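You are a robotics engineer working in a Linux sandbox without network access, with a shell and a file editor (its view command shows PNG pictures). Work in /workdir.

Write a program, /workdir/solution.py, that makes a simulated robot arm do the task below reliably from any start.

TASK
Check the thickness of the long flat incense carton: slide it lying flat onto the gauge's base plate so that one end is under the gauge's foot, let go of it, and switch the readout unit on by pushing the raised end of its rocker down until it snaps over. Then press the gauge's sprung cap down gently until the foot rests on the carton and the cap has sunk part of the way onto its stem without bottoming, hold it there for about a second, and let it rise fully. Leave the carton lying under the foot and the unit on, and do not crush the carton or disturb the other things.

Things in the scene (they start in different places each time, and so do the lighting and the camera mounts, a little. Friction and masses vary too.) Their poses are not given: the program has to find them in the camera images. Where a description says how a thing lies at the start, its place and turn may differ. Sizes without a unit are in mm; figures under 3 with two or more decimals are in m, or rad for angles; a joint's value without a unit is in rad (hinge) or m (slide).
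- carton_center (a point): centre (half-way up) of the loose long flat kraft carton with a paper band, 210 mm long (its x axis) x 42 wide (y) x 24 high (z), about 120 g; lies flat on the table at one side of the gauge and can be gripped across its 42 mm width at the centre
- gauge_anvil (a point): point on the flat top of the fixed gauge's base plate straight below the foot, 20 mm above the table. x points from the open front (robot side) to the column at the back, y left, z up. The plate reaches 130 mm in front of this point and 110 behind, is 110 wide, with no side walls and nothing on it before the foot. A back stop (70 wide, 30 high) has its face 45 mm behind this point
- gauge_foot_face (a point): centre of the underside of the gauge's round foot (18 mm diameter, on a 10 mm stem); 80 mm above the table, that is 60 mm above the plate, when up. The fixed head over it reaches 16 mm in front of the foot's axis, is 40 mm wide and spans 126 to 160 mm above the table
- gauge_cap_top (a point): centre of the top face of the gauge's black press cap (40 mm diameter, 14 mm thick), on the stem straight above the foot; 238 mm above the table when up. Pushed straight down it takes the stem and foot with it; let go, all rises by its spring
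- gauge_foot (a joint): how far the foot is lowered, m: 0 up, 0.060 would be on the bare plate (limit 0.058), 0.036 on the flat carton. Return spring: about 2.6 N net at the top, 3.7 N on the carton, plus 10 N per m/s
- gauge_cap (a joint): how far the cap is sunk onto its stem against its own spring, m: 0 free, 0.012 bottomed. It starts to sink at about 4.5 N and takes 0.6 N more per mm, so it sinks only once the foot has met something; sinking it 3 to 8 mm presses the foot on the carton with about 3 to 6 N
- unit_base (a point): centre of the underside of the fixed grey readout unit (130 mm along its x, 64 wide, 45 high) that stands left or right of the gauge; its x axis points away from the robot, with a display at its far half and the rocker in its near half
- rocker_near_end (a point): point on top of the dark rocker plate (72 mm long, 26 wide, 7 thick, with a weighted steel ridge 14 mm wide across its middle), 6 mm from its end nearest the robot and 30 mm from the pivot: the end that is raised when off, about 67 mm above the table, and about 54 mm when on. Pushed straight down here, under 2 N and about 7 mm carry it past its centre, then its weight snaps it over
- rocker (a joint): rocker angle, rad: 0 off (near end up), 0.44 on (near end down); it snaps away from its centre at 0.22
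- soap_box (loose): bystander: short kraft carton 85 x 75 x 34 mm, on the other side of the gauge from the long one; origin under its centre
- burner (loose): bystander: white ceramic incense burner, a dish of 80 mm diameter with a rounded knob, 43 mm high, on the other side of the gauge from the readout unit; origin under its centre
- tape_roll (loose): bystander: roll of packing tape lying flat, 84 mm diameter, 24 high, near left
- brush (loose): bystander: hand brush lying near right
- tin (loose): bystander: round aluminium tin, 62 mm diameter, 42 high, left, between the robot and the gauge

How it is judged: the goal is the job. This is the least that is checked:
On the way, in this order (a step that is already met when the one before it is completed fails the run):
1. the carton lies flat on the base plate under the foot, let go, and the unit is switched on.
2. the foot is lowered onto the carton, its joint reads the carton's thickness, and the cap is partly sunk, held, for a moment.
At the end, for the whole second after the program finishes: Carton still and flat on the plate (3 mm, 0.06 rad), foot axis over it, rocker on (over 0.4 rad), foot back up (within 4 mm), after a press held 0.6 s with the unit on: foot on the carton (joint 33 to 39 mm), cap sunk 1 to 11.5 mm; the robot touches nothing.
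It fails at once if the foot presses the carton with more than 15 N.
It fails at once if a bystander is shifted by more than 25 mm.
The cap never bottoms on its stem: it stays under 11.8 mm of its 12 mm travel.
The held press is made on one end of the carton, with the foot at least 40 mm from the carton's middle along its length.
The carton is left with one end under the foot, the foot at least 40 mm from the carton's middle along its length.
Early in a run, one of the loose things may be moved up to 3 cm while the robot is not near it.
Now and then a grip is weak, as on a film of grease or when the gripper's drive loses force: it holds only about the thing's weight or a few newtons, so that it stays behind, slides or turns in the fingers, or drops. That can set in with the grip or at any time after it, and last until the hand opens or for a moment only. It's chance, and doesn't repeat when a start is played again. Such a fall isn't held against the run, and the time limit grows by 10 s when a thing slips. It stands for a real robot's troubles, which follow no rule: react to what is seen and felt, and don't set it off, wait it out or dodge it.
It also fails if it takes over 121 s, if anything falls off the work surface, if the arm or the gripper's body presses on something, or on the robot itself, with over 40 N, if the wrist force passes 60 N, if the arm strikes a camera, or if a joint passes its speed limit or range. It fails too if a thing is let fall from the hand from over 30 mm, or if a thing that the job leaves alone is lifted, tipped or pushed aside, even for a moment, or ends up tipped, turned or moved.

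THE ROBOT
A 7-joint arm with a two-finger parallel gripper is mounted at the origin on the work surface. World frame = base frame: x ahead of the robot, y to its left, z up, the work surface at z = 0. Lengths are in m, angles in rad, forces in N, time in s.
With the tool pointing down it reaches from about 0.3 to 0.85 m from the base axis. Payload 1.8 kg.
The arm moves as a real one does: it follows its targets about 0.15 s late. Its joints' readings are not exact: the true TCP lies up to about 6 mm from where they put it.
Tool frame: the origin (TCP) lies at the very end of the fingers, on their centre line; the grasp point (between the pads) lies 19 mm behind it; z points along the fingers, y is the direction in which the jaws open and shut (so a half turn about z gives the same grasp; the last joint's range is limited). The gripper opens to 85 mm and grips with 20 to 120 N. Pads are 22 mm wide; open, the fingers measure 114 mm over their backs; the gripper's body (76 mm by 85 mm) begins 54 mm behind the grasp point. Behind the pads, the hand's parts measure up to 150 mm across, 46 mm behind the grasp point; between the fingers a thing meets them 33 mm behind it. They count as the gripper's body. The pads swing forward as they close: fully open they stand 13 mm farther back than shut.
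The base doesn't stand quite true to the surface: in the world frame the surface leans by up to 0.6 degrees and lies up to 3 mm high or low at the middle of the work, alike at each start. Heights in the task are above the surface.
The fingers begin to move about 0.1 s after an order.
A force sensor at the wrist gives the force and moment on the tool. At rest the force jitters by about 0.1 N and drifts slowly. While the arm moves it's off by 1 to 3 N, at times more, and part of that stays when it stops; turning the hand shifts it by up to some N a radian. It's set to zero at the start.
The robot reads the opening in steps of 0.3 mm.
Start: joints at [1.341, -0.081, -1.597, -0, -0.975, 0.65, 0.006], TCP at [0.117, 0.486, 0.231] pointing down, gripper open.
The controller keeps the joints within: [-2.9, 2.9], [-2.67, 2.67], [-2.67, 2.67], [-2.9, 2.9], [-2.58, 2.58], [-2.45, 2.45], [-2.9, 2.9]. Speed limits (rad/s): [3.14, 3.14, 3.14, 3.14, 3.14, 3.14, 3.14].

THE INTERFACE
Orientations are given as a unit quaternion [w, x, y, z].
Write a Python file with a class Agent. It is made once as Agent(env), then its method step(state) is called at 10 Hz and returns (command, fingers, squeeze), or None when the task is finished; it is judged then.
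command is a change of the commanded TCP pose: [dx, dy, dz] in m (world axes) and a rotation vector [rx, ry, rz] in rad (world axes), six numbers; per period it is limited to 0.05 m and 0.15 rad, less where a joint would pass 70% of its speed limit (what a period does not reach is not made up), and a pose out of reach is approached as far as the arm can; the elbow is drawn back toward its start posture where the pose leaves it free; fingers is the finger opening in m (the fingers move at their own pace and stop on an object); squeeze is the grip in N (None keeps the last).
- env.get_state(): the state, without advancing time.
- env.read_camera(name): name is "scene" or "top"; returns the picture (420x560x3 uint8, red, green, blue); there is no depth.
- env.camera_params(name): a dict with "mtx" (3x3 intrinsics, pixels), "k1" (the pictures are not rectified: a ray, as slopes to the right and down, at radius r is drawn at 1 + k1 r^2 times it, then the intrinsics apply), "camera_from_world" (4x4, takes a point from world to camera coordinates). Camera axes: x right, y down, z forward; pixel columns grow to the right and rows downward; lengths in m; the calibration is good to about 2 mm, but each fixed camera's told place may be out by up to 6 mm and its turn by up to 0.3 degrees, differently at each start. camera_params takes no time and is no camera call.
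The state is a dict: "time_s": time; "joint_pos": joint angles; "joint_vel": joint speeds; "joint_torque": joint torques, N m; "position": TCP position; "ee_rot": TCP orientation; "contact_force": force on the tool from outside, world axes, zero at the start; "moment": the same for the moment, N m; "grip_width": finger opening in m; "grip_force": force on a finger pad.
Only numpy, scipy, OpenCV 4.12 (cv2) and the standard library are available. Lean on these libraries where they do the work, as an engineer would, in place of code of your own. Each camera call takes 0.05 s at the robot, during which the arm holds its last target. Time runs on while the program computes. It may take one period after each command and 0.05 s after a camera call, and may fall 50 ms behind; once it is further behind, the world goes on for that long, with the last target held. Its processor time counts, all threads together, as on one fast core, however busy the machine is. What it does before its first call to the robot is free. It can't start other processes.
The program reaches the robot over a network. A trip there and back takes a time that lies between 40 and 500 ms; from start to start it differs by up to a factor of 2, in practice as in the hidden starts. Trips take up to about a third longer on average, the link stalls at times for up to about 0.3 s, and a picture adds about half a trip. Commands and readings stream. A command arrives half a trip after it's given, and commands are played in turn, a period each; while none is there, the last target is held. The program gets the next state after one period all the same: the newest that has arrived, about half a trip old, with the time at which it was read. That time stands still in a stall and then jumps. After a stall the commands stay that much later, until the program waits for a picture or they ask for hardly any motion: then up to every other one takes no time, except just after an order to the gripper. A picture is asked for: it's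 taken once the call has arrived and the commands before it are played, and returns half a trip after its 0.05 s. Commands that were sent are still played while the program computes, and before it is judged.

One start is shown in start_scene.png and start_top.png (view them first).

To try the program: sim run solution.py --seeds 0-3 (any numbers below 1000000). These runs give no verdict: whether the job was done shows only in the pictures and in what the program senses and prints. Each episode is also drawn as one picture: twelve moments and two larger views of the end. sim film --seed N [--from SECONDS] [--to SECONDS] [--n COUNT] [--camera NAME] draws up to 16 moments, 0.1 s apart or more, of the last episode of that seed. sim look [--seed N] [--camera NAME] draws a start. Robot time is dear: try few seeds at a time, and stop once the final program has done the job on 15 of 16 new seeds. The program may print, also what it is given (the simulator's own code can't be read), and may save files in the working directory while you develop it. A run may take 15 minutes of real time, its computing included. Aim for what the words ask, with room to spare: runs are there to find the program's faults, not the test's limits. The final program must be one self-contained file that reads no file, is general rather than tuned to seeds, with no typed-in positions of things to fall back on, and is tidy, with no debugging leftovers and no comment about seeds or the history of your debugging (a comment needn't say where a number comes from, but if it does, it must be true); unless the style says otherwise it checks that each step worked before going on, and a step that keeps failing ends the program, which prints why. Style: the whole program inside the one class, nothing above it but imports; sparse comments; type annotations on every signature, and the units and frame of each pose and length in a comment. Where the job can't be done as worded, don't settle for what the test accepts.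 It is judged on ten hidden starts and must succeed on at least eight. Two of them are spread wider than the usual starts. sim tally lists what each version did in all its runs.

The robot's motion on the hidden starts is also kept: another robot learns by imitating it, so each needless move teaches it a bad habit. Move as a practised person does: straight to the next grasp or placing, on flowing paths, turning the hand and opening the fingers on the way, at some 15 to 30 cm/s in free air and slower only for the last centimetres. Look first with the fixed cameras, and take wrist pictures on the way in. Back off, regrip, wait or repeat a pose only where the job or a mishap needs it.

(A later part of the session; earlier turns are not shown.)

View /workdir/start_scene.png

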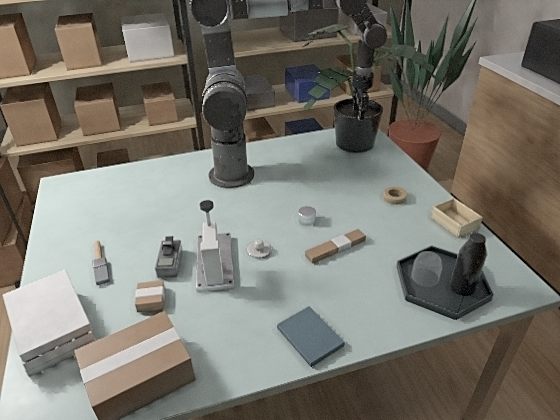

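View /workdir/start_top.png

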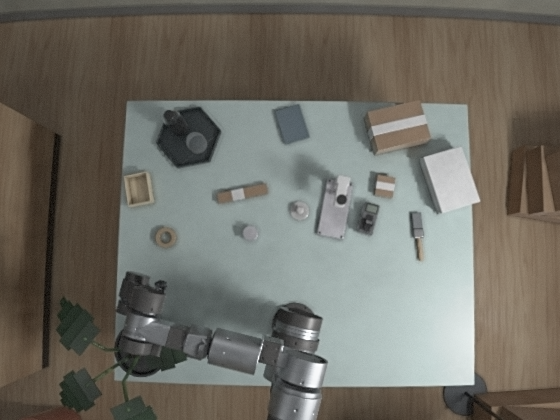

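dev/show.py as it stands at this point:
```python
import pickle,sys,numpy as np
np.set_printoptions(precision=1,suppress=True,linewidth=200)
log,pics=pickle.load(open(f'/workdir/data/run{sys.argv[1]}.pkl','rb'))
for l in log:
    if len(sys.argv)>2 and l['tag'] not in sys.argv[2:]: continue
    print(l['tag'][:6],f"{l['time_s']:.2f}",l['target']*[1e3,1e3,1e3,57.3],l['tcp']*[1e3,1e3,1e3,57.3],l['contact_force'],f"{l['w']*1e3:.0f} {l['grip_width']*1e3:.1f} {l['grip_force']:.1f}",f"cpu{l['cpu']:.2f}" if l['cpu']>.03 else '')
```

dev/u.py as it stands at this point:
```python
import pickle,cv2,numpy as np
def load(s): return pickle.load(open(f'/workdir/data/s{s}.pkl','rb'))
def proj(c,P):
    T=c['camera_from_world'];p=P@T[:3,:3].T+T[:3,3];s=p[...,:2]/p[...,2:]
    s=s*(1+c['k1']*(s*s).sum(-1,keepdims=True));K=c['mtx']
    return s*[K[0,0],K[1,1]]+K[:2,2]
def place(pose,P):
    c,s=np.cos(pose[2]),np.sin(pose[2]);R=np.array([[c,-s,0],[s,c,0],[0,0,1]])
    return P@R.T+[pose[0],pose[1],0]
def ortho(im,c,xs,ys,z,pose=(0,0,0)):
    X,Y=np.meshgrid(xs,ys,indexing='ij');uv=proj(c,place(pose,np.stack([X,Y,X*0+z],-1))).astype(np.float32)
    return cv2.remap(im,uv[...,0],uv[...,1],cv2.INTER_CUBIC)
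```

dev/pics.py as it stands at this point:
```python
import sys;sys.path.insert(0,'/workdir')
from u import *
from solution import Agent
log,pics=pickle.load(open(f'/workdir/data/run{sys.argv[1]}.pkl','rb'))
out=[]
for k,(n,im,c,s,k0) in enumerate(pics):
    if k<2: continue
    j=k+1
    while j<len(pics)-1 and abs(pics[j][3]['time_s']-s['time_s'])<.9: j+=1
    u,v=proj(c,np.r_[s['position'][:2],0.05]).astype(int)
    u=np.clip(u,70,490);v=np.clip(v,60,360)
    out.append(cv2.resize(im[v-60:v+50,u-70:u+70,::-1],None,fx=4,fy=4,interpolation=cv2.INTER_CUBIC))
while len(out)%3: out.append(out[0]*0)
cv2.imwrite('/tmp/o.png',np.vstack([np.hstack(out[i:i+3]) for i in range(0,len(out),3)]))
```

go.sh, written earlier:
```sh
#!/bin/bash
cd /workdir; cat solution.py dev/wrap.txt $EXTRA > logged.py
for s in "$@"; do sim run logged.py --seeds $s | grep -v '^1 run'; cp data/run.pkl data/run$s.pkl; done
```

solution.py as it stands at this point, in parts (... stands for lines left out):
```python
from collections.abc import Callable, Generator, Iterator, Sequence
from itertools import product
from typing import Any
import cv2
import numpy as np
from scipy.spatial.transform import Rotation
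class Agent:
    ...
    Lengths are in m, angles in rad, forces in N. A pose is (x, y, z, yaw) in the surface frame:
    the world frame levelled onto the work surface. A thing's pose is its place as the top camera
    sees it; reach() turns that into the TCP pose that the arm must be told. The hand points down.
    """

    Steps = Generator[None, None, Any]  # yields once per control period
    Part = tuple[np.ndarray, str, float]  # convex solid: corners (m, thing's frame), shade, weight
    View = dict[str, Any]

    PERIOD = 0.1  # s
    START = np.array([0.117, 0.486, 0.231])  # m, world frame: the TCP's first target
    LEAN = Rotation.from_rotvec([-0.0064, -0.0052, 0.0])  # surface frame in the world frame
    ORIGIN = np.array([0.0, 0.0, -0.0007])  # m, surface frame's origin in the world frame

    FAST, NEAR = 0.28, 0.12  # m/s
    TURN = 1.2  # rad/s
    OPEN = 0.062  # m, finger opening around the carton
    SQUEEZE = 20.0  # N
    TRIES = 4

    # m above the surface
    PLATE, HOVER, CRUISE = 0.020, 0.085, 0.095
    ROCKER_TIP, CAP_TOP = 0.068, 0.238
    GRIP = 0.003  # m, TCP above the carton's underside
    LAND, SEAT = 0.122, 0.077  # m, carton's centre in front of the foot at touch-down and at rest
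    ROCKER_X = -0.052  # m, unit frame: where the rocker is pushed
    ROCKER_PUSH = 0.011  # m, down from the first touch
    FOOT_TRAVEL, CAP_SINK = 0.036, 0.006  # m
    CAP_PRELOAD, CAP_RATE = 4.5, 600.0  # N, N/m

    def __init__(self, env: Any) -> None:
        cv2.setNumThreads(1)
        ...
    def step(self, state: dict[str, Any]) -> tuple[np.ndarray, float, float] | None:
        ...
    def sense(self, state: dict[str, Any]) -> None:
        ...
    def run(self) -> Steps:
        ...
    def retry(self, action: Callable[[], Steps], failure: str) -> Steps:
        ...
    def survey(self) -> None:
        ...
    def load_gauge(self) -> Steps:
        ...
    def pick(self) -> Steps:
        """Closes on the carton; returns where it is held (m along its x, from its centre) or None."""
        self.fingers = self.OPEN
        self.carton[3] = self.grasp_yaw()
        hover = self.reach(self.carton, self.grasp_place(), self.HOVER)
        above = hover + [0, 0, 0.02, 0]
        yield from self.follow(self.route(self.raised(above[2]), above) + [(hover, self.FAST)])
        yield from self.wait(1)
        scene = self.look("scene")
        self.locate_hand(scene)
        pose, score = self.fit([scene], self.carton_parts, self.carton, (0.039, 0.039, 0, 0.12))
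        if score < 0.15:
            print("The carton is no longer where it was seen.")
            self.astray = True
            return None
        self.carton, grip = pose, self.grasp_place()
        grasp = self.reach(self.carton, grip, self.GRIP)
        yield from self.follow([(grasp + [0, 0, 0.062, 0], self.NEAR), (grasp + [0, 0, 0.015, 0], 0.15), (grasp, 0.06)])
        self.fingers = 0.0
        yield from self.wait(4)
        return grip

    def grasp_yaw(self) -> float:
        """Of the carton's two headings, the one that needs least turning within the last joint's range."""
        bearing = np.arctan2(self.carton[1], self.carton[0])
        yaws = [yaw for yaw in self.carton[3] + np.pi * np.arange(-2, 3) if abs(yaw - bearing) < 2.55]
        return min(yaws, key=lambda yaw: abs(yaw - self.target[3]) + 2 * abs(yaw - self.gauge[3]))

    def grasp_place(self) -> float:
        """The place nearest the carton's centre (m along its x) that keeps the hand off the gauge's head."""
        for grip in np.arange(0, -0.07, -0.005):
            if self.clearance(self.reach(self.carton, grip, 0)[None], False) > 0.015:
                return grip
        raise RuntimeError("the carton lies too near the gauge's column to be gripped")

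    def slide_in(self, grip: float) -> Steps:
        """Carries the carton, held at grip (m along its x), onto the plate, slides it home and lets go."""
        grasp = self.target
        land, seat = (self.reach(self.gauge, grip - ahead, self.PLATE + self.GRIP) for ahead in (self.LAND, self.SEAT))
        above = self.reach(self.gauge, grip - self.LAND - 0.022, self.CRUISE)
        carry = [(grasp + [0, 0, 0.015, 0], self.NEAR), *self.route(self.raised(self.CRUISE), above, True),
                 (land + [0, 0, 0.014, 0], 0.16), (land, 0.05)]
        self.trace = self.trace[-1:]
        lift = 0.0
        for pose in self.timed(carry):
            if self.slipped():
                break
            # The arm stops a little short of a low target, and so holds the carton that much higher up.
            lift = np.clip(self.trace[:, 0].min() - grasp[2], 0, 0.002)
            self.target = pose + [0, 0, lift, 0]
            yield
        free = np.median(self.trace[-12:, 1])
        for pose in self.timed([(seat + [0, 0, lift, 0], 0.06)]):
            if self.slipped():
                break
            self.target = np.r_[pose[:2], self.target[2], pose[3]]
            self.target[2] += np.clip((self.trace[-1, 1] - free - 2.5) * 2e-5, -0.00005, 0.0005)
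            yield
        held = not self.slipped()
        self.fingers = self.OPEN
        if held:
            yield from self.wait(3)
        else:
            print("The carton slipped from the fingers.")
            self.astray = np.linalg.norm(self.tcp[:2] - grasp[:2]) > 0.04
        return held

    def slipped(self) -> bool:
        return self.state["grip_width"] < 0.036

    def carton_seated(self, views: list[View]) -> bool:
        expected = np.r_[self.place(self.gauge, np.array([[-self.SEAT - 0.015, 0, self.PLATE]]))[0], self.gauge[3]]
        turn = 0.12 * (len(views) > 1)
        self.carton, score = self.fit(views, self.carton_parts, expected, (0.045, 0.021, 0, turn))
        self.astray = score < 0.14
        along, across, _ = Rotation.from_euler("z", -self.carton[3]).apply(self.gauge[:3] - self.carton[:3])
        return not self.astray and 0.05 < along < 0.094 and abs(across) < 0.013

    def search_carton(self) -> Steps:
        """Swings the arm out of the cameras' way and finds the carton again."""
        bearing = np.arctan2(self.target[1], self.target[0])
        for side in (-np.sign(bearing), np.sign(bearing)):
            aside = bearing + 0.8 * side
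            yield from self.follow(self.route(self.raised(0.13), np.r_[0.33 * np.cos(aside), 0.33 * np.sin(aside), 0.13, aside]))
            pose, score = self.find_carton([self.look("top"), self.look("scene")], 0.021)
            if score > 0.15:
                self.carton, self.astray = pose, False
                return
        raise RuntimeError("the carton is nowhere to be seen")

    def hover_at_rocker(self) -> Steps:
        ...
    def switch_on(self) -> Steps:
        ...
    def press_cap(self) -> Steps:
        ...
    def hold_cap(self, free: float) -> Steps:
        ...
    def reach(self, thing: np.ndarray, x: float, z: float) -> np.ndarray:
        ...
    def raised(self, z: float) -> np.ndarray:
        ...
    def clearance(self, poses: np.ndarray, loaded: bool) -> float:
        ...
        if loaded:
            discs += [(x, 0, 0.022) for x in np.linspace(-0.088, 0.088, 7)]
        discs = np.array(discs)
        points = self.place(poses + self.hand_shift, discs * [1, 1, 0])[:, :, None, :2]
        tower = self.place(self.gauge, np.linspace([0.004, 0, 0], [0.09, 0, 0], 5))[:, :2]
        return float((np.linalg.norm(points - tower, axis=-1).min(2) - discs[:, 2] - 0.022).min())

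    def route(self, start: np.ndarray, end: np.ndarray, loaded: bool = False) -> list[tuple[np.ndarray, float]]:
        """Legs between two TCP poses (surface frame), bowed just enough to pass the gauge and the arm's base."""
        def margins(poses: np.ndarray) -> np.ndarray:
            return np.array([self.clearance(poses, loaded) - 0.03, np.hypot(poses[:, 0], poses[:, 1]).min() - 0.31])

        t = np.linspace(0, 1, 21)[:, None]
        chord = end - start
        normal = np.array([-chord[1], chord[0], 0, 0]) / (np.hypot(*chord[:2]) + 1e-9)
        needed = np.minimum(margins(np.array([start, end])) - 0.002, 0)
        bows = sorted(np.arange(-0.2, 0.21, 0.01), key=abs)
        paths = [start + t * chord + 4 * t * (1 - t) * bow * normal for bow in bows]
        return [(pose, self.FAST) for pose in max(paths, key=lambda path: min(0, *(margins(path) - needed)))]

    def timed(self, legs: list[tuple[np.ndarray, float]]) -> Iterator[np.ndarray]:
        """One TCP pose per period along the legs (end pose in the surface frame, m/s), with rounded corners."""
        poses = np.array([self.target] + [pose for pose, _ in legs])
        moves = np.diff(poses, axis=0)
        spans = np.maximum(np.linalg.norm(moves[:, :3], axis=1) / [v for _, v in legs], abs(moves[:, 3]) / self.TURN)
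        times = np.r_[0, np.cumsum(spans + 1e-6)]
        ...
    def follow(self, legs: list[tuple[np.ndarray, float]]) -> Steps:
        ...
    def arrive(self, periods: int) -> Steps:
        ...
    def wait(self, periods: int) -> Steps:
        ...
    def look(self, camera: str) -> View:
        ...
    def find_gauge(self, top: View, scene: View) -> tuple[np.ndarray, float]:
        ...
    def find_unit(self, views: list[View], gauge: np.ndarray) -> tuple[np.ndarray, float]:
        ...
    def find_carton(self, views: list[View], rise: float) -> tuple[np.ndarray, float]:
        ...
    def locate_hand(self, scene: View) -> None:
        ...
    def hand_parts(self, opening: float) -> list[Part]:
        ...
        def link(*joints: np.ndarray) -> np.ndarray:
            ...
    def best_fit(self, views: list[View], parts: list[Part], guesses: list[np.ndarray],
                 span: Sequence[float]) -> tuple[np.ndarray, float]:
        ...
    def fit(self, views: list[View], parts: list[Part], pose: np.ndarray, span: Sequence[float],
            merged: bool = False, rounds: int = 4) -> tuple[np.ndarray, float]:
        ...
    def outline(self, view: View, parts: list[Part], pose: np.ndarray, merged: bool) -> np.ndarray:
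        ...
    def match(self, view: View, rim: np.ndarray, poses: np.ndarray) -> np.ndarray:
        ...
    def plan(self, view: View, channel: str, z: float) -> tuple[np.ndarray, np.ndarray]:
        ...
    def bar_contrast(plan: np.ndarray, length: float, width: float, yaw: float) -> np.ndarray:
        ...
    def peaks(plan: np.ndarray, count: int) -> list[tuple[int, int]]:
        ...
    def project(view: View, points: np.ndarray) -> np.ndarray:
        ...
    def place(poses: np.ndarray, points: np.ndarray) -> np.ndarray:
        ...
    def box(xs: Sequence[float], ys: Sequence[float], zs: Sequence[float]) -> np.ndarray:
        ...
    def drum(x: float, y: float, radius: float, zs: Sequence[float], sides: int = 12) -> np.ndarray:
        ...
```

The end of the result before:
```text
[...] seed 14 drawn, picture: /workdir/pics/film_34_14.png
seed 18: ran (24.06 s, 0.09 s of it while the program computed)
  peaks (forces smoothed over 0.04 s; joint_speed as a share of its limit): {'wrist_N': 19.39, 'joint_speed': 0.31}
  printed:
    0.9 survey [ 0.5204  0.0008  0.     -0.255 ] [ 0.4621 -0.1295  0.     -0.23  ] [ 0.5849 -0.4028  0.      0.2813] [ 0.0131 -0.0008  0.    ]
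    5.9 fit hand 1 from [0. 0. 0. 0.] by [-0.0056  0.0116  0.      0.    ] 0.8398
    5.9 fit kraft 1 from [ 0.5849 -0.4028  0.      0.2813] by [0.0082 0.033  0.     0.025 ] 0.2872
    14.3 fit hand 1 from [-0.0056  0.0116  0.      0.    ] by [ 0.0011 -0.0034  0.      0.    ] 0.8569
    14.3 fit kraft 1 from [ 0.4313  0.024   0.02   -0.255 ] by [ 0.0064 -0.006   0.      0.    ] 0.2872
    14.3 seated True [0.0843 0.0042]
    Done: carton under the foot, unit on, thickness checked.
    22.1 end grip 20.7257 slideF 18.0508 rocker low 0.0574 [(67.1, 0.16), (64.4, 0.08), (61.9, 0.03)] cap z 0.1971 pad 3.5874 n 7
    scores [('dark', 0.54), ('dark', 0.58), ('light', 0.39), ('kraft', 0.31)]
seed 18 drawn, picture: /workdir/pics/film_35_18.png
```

```bash
cd /workdir; python dev/show.py 3 slide_in | tail -32; python dev/show.py 1 slide_in | tail -22; cd dev; cat > pics.py <<'E'
import sys;sys.path.insert(0,'/workdir')
from u import *
rows=[]
for sd in sys.argv[1:]:
  log,pics=pickle.load(open(f'/workdir/data/run{sd}.pkl','rb'))
  out=[]
  for k,(n,im,c,s,k0) in enumerate(pics):
    if k<2: continue
    g=pics[-1][4]['gauge']
    u,v=proj(c,np.r_[s['position'][:2],0.05] if k==2 else np.r_[g[:2]-[.04,0],.06]).astype(int)
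    u=np.clip(u,80,480);v=np.clip(v,60,360)
    out.append(cv2.resize(im[v-60:v+50,u-80:u+80,::-1],None,fx=3,fy=3,interpolation=cv2.INTER_CUBIC))
  while len(out)%3: out.append(out[0]*0)
  rows+=[np.hstack(out[i:i+3]) for i in range(0,len(out),3)]
cv2.imwrite('/tmp/o.png',np.vstack(rows))
E
python pics.py 1 3 14 18
```

View /tmp/o.png

```text
slide_ 6.13 [399.8 208.7  96.1  26.7] [434.4 353.6 102.4  44.5] [ 0.4 -1.  -1.1] 0 41.3 21.4 
slide_ 6.22 [393.8 181.3  96.1  23.3] [429.5 330.9 102.8  41.8] [-0.8 -0.4 -1.1] 0 41.3 21.4 
slide_ 6.33 [387.8 154.   96.1  19.9] [422.8 298.9 103.1  37.8] [-0.3 -0.2 -2. ] 0 41.3 21.4 
slide_ 6.42 [381.8 126.6  96.1  16.5] [417.5 273.7 103.2  34.7] [ 0.5 -0.6 -1.8] 0 41.3 21.4 
slide_ 6.53 [375.8  99.3  96.1  13.1] [411.7 246.3 103.4  31.3] [-0.8 -0.6 -1.7] 0 41.3 21.4 
slide_ 6.62 [369.8  71.9  96.1   9.7] [405.9 218.8 103.5  27.9] [ 0.3  0.2 -0.9] 0 41.3 21.4 
slide_ 6.73 [365.1  47.7  94.4   6.7] [399.7 188.9 103.6  24.2] [ 0.6 -0.2 -1.1] 0 41.3 21.4 
slide_ 6.83 [363.   29.5  89.4   4.4] [394.4 163.6 103.6  21.1] [-0.1 -0.7 -1.8] 0 41.3 21.4 
slide_ 6.93 [364.8  20.6  79.5   3.2] [388.1 133.7 103.6  17.4] [ 0.6 -0.8 -1.3] 0 41.3 21.4 
slide_ 7.03 [369.1  17.7  66.3   2.9] [382.3 106.  103.6  13.9] [ 0.4 -1.4 -1.6] 0 41.3 21.4 
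slide_ 7.13 [373.9  18.   52.7   2.9] [376.6  78.8 103.5  10.5] [ 0.8 -1.  -2.4] 0 41.3 21.4 
slide_ 7.22 [377.5  18.2  41.5   2.9] [372.8  57.9 102.4   8. ] [-0.2 -2.  -1.4] 0 41.3 21.4 
slide_ 7.32 [379.2  18.2  33.6   2.9] [370.1  37.8  98.5   5.5] [-0.7 -2.5 -0.7] 0 41.3 21.4 
slide_ 7.42 [379.8  18.3  28.5   2.9] [368.   24.3  90.3   3.8] [-2.2 -2.1 -0.5] 0 41.3 21.4 
slide_ 7.52 [379.8  18.3  25.7   2.9] [373.2  19.6  78.7   3.2] [ 1.3 -1.7 -1.2] 0 41.3 21.4 
slide_ 7.62 [379.8  18.3  24.4   2.9] [373.5  17.9  61.    3. ] [ 0.2 -1.3 -2.4] 0 41.3 21.4 
slide_ 7.72 [379.8  18.3  24.1   2.9] [375.4  17.8  50.5   2.9] [-0.1 -1.6 -1.3] 0 41.3 21.4 
slide_ 7.83 [380.4  18.3  24.    2.9] [378.3  18.2  39.1   2.9] [ 0.4 -1.5 -1.5] 0 41.3 21.4 
slide_ 7.92 [382.4  18.4  24.    2.9] [378.6  18.3  32.5   2.9] [-0.2 -1.4 -1.3] 0 41.3 21.4 
slide_ 8.03 [386.4  18.6  23.9   2.9] [379.3  18.4  28.3   2.9] [-0.1 -1.1 -0.9] 0 41.3 21.4 
slide_ 8.12 [391.8  18.9  23.9   2.9] [379.6  18.4  26.2   2.9] [ 0.2 -1.4 -1.2] 0 41.3 21.4 
slide_ 8.22 [397.8  19.2  23.8   2.9] [379.8  18.4  25.2   2.9] [-0.1 -1.2 -1.4] 0 41.3 21.4 
slide_ 8.32 [403.7  19.5  23.8   2.9] [380.2  18.4  24.7   2.9] [-0.  -1.2 -1.2] 0 41.3 21.4 
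slide_ 8.43 [409.7  19.8  23.8   2.9] [380.2  18.4  23.5   2.9] [-1.5 -1.2  1.1] 0 41.3 21.5 
slide_ 8.53 [415.4  20.1  24.1   2.9] [380.3  18.3  23.4   2.9] [-6.3 -1.4 17.4] 0 41.3 23.4 
slide_ 8.62 [420.1  20.3  24.4   2.9] [382.5  18.4  23.4   2.9] [-7.6 -1.2 18.5] 0 41.3 23.5 
slide_ 8.73 [423.1  20.4  24.8   2.9] [389.4  18.7  23.4   2.9] [-7.  -1.2 18.4] 0 41.3 23.5 
slide_ 8.83 [424.4  20.5  25.2   2.9] [394.7  19.   23.4   2.9] [-8.  -1.2 20.4] 0 41.3 23.6 
slide_ 8.91 [424.7  20.5  25.6   2.9] [399.3  19.2  23.4   2.9] [-7.5 -1.5 20. ] 0 41.3 23.6 
slide_ 9.03 [424.7  20.5  25.6   2.9] [406.2  19.5  23.4   2.9] [-6.7 -1.2 18.8] 62 41.3 23.6 
slide_ 9.12 [424.7  20.5  25.6   2.9] [411.7  19.8  23.4   2.9] [-6.  -1.5 16.6] 62 41.3 23.3 
slide_ 9.22 [424.7  20.5  25.6   2.9] [416.   20.   23.4   2.9] [-5.3 -1.2 14.4] 62 41.3 23.1 
slide_ 7.45 [481.7 -39.6  49.8  15.2] [476.5   9.9 103.4  22.5] [-2.5 -0.7 -0.2] 0 41.3 21.3 
slide_ 7.55 [484.7 -38.8  39.4  15.2] [474.7 -13.3 101.1  19.5] [-3.2 -1.8 -1.1] 0 41.3 21.3 
slide_ 7.66 [486.1 -38.4  32.2  15.2] [473.7 -30.7  96.6  17.1] [-5.  -1.8  0.2] 0 41.3 21.3 
slide_ 7.76 [486.5 -38.3  27.6  15.2] [478.4 -38.7  84.8  15.9] [-2.5 -2.2  0.3] 0 41.3 21.3 
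slide_ 7.86 [486.5 -38.3  25.2  15.2] [478.5 -40.4  67.3  15.4] [-3.9 -0.5 -2. ] 0 41.3 21.2 
slide_ 7.94 [486.5 -38.3  24.2  15.2] [480.5 -40.2  54.3  15.3] [-2.8 -0.5 -1.2] 0 41.3 21.2 
slide_ 8.05 [486.5 -38.3  23.9  15.2] [483.4 -40.   41.7  15.2] [-3.4  0.3 -2.1] 0 41.3 21.2 
slide_ 8.15 [487.2 -38.2  23.9  15.2] [484.9 -39.9  33.9  15.1] [-2.9 -0.6 -1.6] 0 41.3 21.2 
slide_ 8.24 [489.1 -37.6  23.8  15.2] [485.8 -39.8  29.5  15. ] [-3.3 -0.3 -1.8] 0 41.3 21.2 
slide_ 8.35 [492.9 -36.6  23.8  15.2] [486.2 -39.2  26.6  15.1] [-3.3 -0.4 -1.5] 0 41.3 21.2 
slide_ 8.45 [498.1 -35.2  23.7  15.2] [486.5 -38.9  25.3  15.1] [-3.  -0.2 -1.6] 0 41.3 21.2 
slide_ 8.55 [503.9 -33.6  23.7  15.2] [486.6 -38.5  24.8  15.1] [-3.3 -0.2 -1.2] 0 41.3 21.2 
slide_ 8.64 [509.7 -32.   23.6  15.2] [486.8 -38.2  24.1  15.2] [-3.3 -0.4 -1. ] 0 41.3 21.2 
slide_ 8.75 [515.5 -30.5  23.9  15.2] [487.  -38.   23.6  15.2] [-7.1 -3.3 14.9] 0 41.3 22.9 
slide_ 8.85 [520.9 -29.   24.2  15.2] [487.9 -37.3  23.5  15.1] [-10.   -3.5  16.8] 0 41.3 23.1 
slide_ 8.95 [525.4 -27.8  24.5  15.2] [492.3 -35.7  23.5  15.1] [-10.6  -2.1  17.3] 0 41.3 23.2 
slide_ 9.05 [528.3 -27.   24.9  15.2] [497.7 -34.2  23.5  15.2] [-10.3  -2.2  18.1] 0 41.3 23.3 
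slide_ 9.15 [529.6 -26.6  25.2  15.2] [503.2 -32.6  23.5  15.2] [-10.6  -2.2  18.8] 0 41.3 23.2 
slide_ 9.25 [529.9 -26.5  25.5  15.2] [509.2 -31.   23.5  15.2] [-9.8 -1.8 17.3] 0 41.3 23.1 
slide_ 9.36 [529.9 -26.5  25.5  15.2] [515.2 -29.4  23.5  15.2] [-9.6 -2.2 15.5] 62 41.3 22.9 
slide_ 9.45 [529.9 -26.5  25.5  15.2] [519.5 -28.2  23.5  15.2] [-9.  -1.6 14.1] 62 41.3 22.8 
slide_ 9.55 [529.9 -26.5  25.5  15.2] [522.8 -27.4  23.6  15.2] [-7.9 -1.3 12.3] 62 41.3 22.6
```

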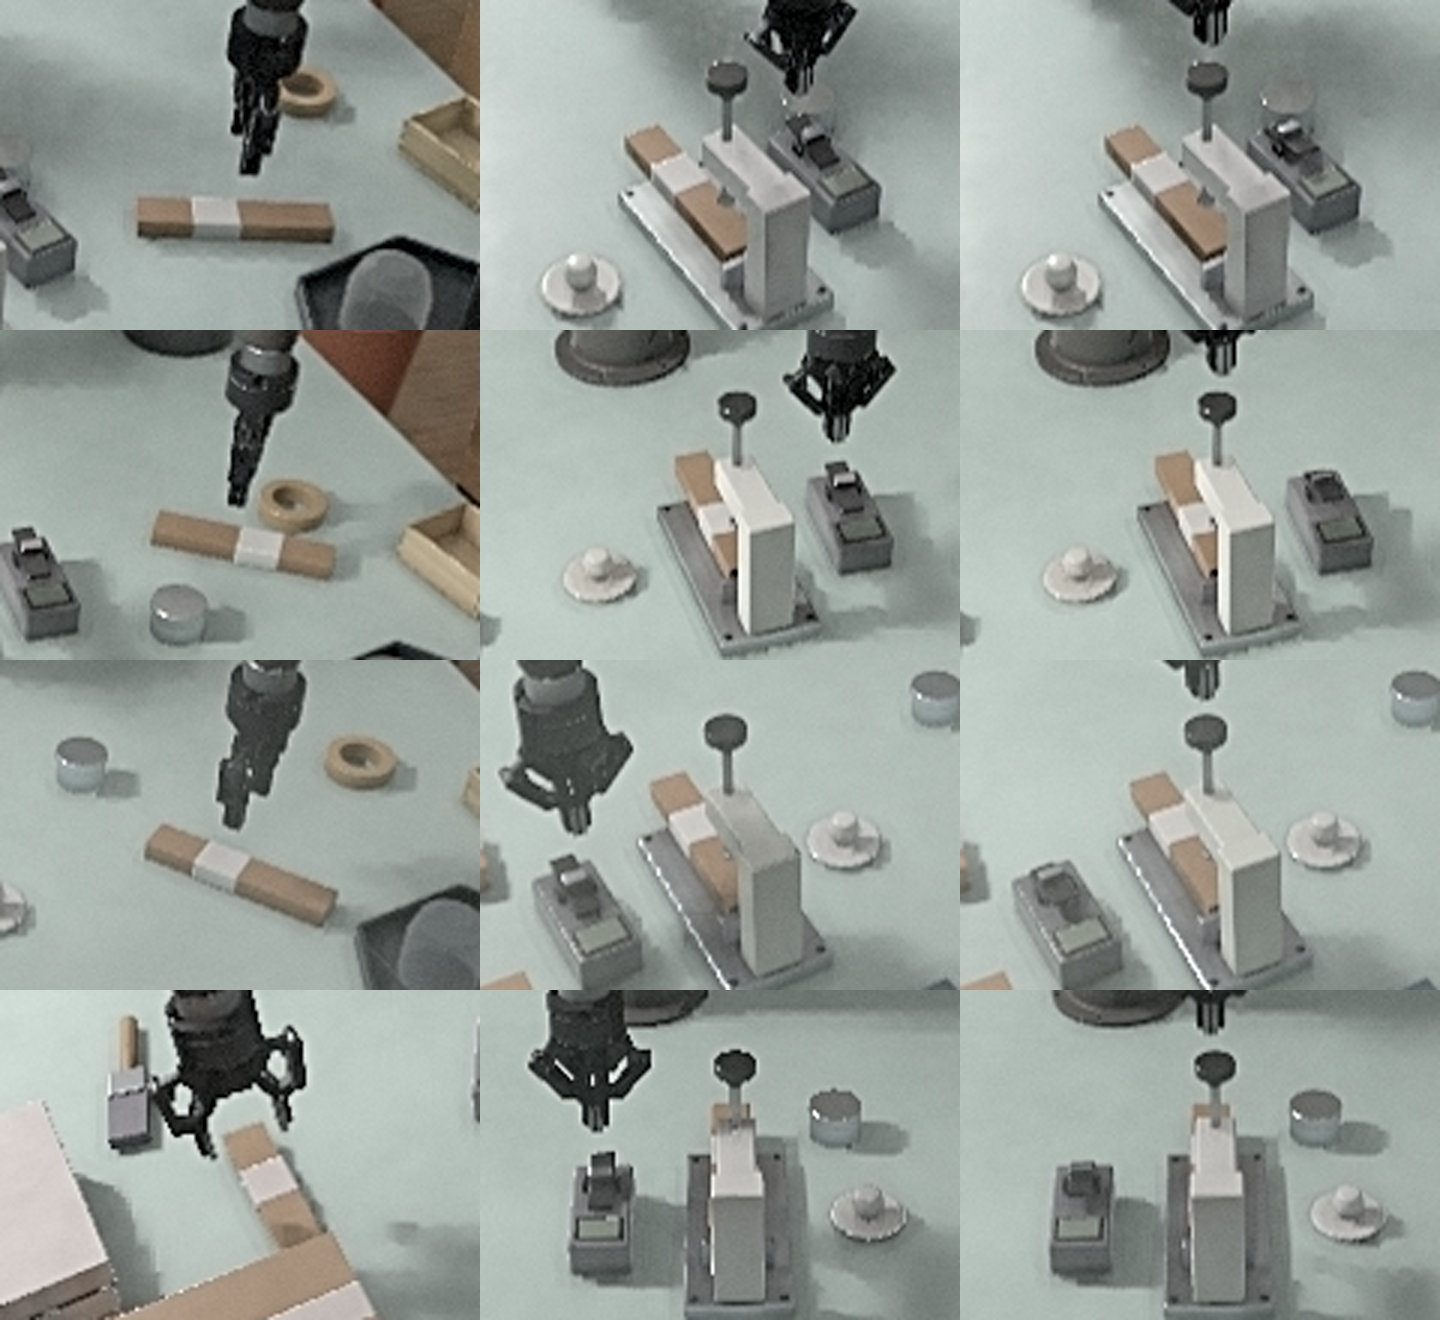

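```bash
cd /workdir; python - <<'E'
s=open('solution.py').read()
a=s.index('        grasp = self.reach(self.carton, grip, self.GRIP)\n'); b=s.index('    def grasp_yaw')
s=s[:a]+'''        grasp = self.reach(self.carton, grip, self.GRIP)
        # A carton that has fallen onto something may have that thing beside it, under the fingers.
        last, speed = (0.015, 0.06) if self.carton[2] == 0 or self.on_plate(self.carton) else (0.03, 0.008)
        for pose in self.timed([(np.r_[grasp[:2], 0.065, grasp[3]], self.NEAR), (grasp + [0, 0, last, 0], 0.15), (grasp, speed)]):
            if self.state["grip_force"] > 0.5:
                self.target = self.raised(self.tcp[2] + 0.003)
                break
            self.target = pose
            yield
        self.fingers = 0.0
        yield from self.wait(4)
        return grip

'''+s[b:]
a=s.index('    def slide_in('); b=s.index('    def search_carton')
s=s[:a]+'''    def slide_in(self, grip: float) -> Steps:
        """Carries the carton, held at grip (m along its x), onto the plate, slides it home and lets go."""
        grasp = self.target
        level = grasp[2] - self.carton[2] + self.PLATE + 0.001
        seat = self.reach(self.gauge, grip - self.SEAT, level + self.SAG)
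        if not (self.on_plate(self.carton) and abs(self.carton[3] - self.gauge[3]) < 0.3):
            clear = grasp + [0, 0, 0.012, 0]
            while self.clearance(clear[None], True) < 0.005:  # out from under the foot before lifting
                clear[:2] -= 0.005 * np.array([np.cos(self.gauge[3]), np.sin(self.gauge[3])])
            land = self.reach(self.gauge, grip - self.LAND, level)
            above = self.reach(self.gauge, grip - self.LAND - 0.022, self.CRUISE)
            yield from self.carry([(clear, self.NEAR), *self.route(np.r_[clear[:2], self.CRUISE, clear[3]], above, True),
                                   (land + [0, 0, 0.014, 0], 0.16), (land, 0.05)], False)
        yield from self.carry([(np.r_[0.9 * self.target[:2] + 0.1 * seat[:2], seat[2], self.target[3]], 0.06), (seat, 0.06)], True)
        held = not self.slipped()
        self.fingers = self.OPEN
        if held:
            yield from self.wait(3)
        else:
            print("The carton slipped from the fingers.")
            self.astray = np.linalg.norm(self.tcp[:2] - grasp[:2]) > 0.06
        return held

    def carry(self, legs: list[Leg], sliding: bool) -> Steps:
        """Follows the legs while the carton is held; when sliding, gives way upward to a hard touch."""
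        free, give = np.median(self.trace[-12:, 1]), 0.0
        for pose in self.timed(legs):
            if self.slipped():
                return
            give += sliding * np.clip((self.trace[-1, 1] - free - 8) * 2e-5, 0, 0.0007)
            self.target = pose + [0, 0, give, 0]
            yield

    def slipped(self) -> bool:
        return self.state["grip_width"] < 0.036

    def on_plate(self, pose: np.ndarray) -> bool:
        """Whether the centre of a thing at this pose (surface frame) is over the plate."""
        x, y, _ = Rotation.from_euler("z", -self.gauge[3]).apply(pose[:3] - self.gauge[:3])
        return -0.13 < x < 0.11 and abs(y) < 0.055

    def carton_seated(self, views: list[View]) -> bool:
        expected = np.r_[self.place(self.gauge, np.array([[-self.SEAT - 0.015, 0, self.PLATE]]))[0], self.gauge[3]]
        turn = 0.12 * (len(views) > 1)
        self.carton, score = self.fit(views, self.carton_parts, expected, (0.045, 0.021, 0, turn))
        self.astray = score < 0.14
        along, across, _ = Rotation.from_euler("z", -self.carton[3]).apply(self.gauge[:3] - self.carton[:3])
        return not self.astray and 0.05 < along < 0.096 and abs(across) < 0.013

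'''+s[b:]
s=s.replace('''                self.carton, self.astray = pose, False
''','''                pose[2] = self.PLATE if self.on_plate(pose) else pose[2] * (pose[2] > 0.007)
                self.carton, self.astray = pose, False
''')
s=s.replace("list[tuple[np.ndarray, float]]","list[Leg]").replace("    View = dict","    Leg = tuple[np.ndarray, float]  # TCP pose to go to (surface frame), speed (m/s)\n    View = dict")
s=s.replace("0.122, 0.077","0.122, 0.075").replace("    ROCKER_X =","    SAG = 0.0018  # m, how far joint friction draws the TCP down while it slides outward\n    ROCKER_X =")
open('solution.py','w').write(s)
E
cat > dev/mis_low.txt <<'E'

Base2 = Agent
class Agent(Base2):
    # grips 10 mm deeper down the pads than the program believes, as after a brief slip
    def step(self,s):
        r=super().step(s)
        if r is None: return r
        tag=self.log[-1]['tag']; want=0.010 if (tag=='pick' or (tag=='carry' and self.target[2]<0.06 and not getattr(self,'up',0))) else 0
        if tag=='carry' and self.target[2]>0.06: self.up=1
        r[0][2]+=want-getattr(self,'off',0); self.off=want
        return r
E
cat > dev/mis_drop.txt <<'E'

Base2 = Agent
class Agent(Base2):
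    # lets the carton go at a chosen period of the carry, without telling the program
    def step(self,s):
        r=super().step(s)
        if r is None: return r
        if self.log[-1]['tag']=='carry' or getattr(self,'k',0): self.k=getattr(self,'k',0)+1
        if AT<=getattr(self,'k',0)<AT+DUR: return r[0],0.048,r[2]
        return r
E
EXTRA=dev/mis_low.txt dev/go.sh 2; python dev/show.py 2 carry slide_in | tail -24
(cat dev/mis_drop.txt; echo "AT,DUR=1,5") > /tmp/x.txt; EXTRA=/tmp/x.txt dev/go.sh 5
```

```text
seed 2: ran (21.8 s, 0.07 s of it while the program computed)
  peaks (forces smoothed over 0.04 s; joint_speed as a share of its limit): {'wrist_N': 42.91, 'joint_speed': 0.57}
  printed:
    0.6 survey [ 0.5846  0.0755  0.     -0.245 ] [ 0.5754  0.2266  0.     -0.365 ] [ 0.5014 -0.2455  0.      1.3044] [-0.0068  0.003   0.    ]
    4.6 fit hand 1 from [0. 0. 0. 0.] by [0.0011 0.0045 0.     0.    ] 0.9411
    4.6 fit kraft 1 from [ 0.5014 -0.2455  0.      1.3044] by [0.015  0.0113 0.     0.01  ] 0.3598
    12.2 fit hand 1 from [0.0011 0.0045 0.     0.    ] by [ 0.0011 -0.0067  0.      0.    ] 0.8594
    12.2 fit kraft 1 from [ 0.4973  0.0973  0.02   -0.245 ] by [ 0.0169 -0.0064  0.      0.    ] 0.2361
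    12.2 seated True [0.0721 0.0021]
    Done: carton under the foot, unit on, thickness checked.
    20.0 end grip 0 slideF 12.0466 rocker low 0.0574 [(66.9, 0.19), (64.5, 0.07), (61.8, 0.02)] cap z 0.1971 pad 3.5923 n 7
    scores [('dark', 0.49), ('dark', 0.65), ('light', 0.42), ('kraft', 0.35)]
seed 2 drawn, picture: /workdir/pics/film_36_2.png
carry 8.13 [450.3 101.5  76.9 -13.4] [445.4   7.7 101.1  10.5] [-1.2 -0.7 -1. ] 0 41.0 20.5 
carry 8.24 [455.4 103.   63.7 -14. ] [443.8  37.4 101.2   3.2] [-0.9 -0.3 -1.6] 0 41.0 20.5 
carry 8.33 [460.  101.9  50.6 -14. ] [441.2  60.7  99.1  -2.5] [-1.8 -0.2 -1. ] 0 41.0 20.5 
carry 8.44 [463.2 101.1  39.9 -14. ] [442.7  83.2  94.7  -8. ] [-0.9 -0.8 -1.1] 0 41.0 20.5 
carry 8.54 [464.7 100.7  32.6 -14. ] [446.1  96.5  87.7 -11.3] [-1.1  0.3 -0.9] 0 41.0 20.5 
carry 8.64 [465.1 100.6  27.9 -14. ] [450.4 102.4  76.3 -13. ] [-0.8 -0.7 -1.2] 0 41.0 20.5 
carry 8.74 [465.1 100.6  25.4 -14. ] [454.8 103.7  63.3 -13.7] [-1.  -0.9 -1.8] 0 41.0 20.5 
carry 8.83 [465.1 100.6  24.3 -14. ] [458.9 104.8  51.2 -13.8] [-1.7 -0.4 -1.3] 0 41.0 20.5 
carry 8.93 [465.1 100.6  24.  -14. ] [461.8 103.5  40.4 -13.9] [-1.6 -0.5 -2. ] 0 41.0 20.5 
carry 9.04 [465.8 100.4  24.4 -14. ] [464.5 102.6  33.8 -14. ] [-3.9 -1.7 15.8] 0 41.0 22.3 
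carry 9.14 [467.6 100.   25.3 -14. ] [465.3 102.4  33.4 -14.1] [-8.6 -0.4 35.1] 0 41.3 24.1 
carry 9.24 [471.4  99.   26.6 -14. ] [465.3 102.4  33.3 -14.1] [-11.6  -0.1  40.6] 0 41.3 24.5 
carry 9.34 [476.5  97.8  27.6 -14. ] [465.7 102.3  32.7 -14. ] [-10.5  -1.3  34.8] 0 41.3 24.7 
carry 9.44 [482.3  96.3  28.4 -14. ] [465.8 102.3  32.3 -14. ] [-10.8  -0.1  38.7] 0 41.3 25.8 
carry 9.54 [488.1  94.9  29.  -14. ] [465.8 102.2  32.3 -14. ] [-13.3   1.8  37.7] 0 41.3 25.7 
carry 9.64 [493.9  93.4  29.5 -14. ] [467.4 101.7  32.4 -14. ] [-11.9   1.8  31.9] 0 41.3 25.2 
carry 9.74 [499.7  92.   29.9 -14. ] [472.6 100.5  32.4 -14. ] [-9.7  1.6 25.6] 0 41.3 24.7 
carry 9.84 [504.7  90.7  30.2 -14. ] [478.   99.1  32.5 -14. ] [-8.5  1.2 21.1] 0 41.3 24.3 
carry 9.94 [508.4  89.8  30.4 -14. ] [483.9  97.6  32.5 -14. ] [-7.6  0.7 17.5] 0 41.3 23.9 
carry 10.04 [510.2  89.3  30.6 -14. ] [489.7  96.   32.5 -14. ] [-6.8  1.3 15.4] 0 41.3 23.7 
carry 10.13 [510.7  89.2  30.7 -14. ] [495.   94.6  32.5 -14.1] [-6.   0.4 13.3] 0 41.3 23.6 
slide_ 10.24 [510.7  89.2  30.7 -14. ] [500.9  93.1  32.6 -14.1] [-5.7  0.3 12. ] 62 41.3 23.4 
slide_ 10.34 [510.7  89.2  30.7 -14. ] [505.3  91.9  32.6 -14.1] [-5.3  0.5 11.2] 62 41.3 23.4 
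slide_ 10.44 [510.7  89.2  30.7 -14. ] [508.3  91.2  32.6 -14.1] [-4.9  0.4 10.3] 62 41.3 23.3 
seed 5: ran (25.37 s, 0.08 s of it while the program computed)
  peaks (forces smoothed over 0.04 s; joint_speed as a share of its limit): {'wrist_N': 7.7, 'joint_speed': 0.29}
  printed:
    0.7 survey [ 0.5531 -0.013   0.     -0.135 ] [ 0.4844 -0.149   0.     -0.235 ] [0.5361 0.3334 0.     1.7121] [ 0.0015 -0.0019  0.    ]
    3.6 fit hand 1 from [0. 0. 0. 0.] by [-0.0075 -0.0045  0.      0.    ] 0.8963
    3.6 fit kraft 1 from [0.5361 0.3334 0.     1.7121] by [-0.0026 -0.0004  0.      0.01  ] 0.3795
    The carton slipped from the fingers.
    7.8 fit hand 1 from [-0.0075 -0.0045  0.      0.    ] by [0. 0. 0. 0.] 0.9078
    7.8 fit kraft 1 from [0.5335 0.333  0.     1.7221] by [-0.0034 -0.0019  0.     -0.005 ] 0.3827
    15.7 fit hand 1 from [-0.0075 -0.0045  0.      0.    ] by [-0.0023  0.0045  0.      0.    ] 0.6731
    15.7 fit kraft 1 from [ 0.4639 -0.0009  0.02   -0.135 ] by [ 0.0161 -0.0023  0.      0.    ] 0.2112
    15.7 seated True [0.0737 0.0001]
    Done: carton under the foot, unit on, thickness checked.
    23.5 end grip 0 slideF -0.9871 rocker low 0.0574 [(67.8, 0.05), (65.3, 0.1), (63.0, 0.05), (60.5, 0.0)] cap z 0.1971 pad 3.5789 n 7
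    scores [('dark', 0.5), ('dark', 0.64), ('light', 0.44), ('kraft', 0.35)]
seed 5 drawn, picture: /workdir/pics/film_37_5.png
```

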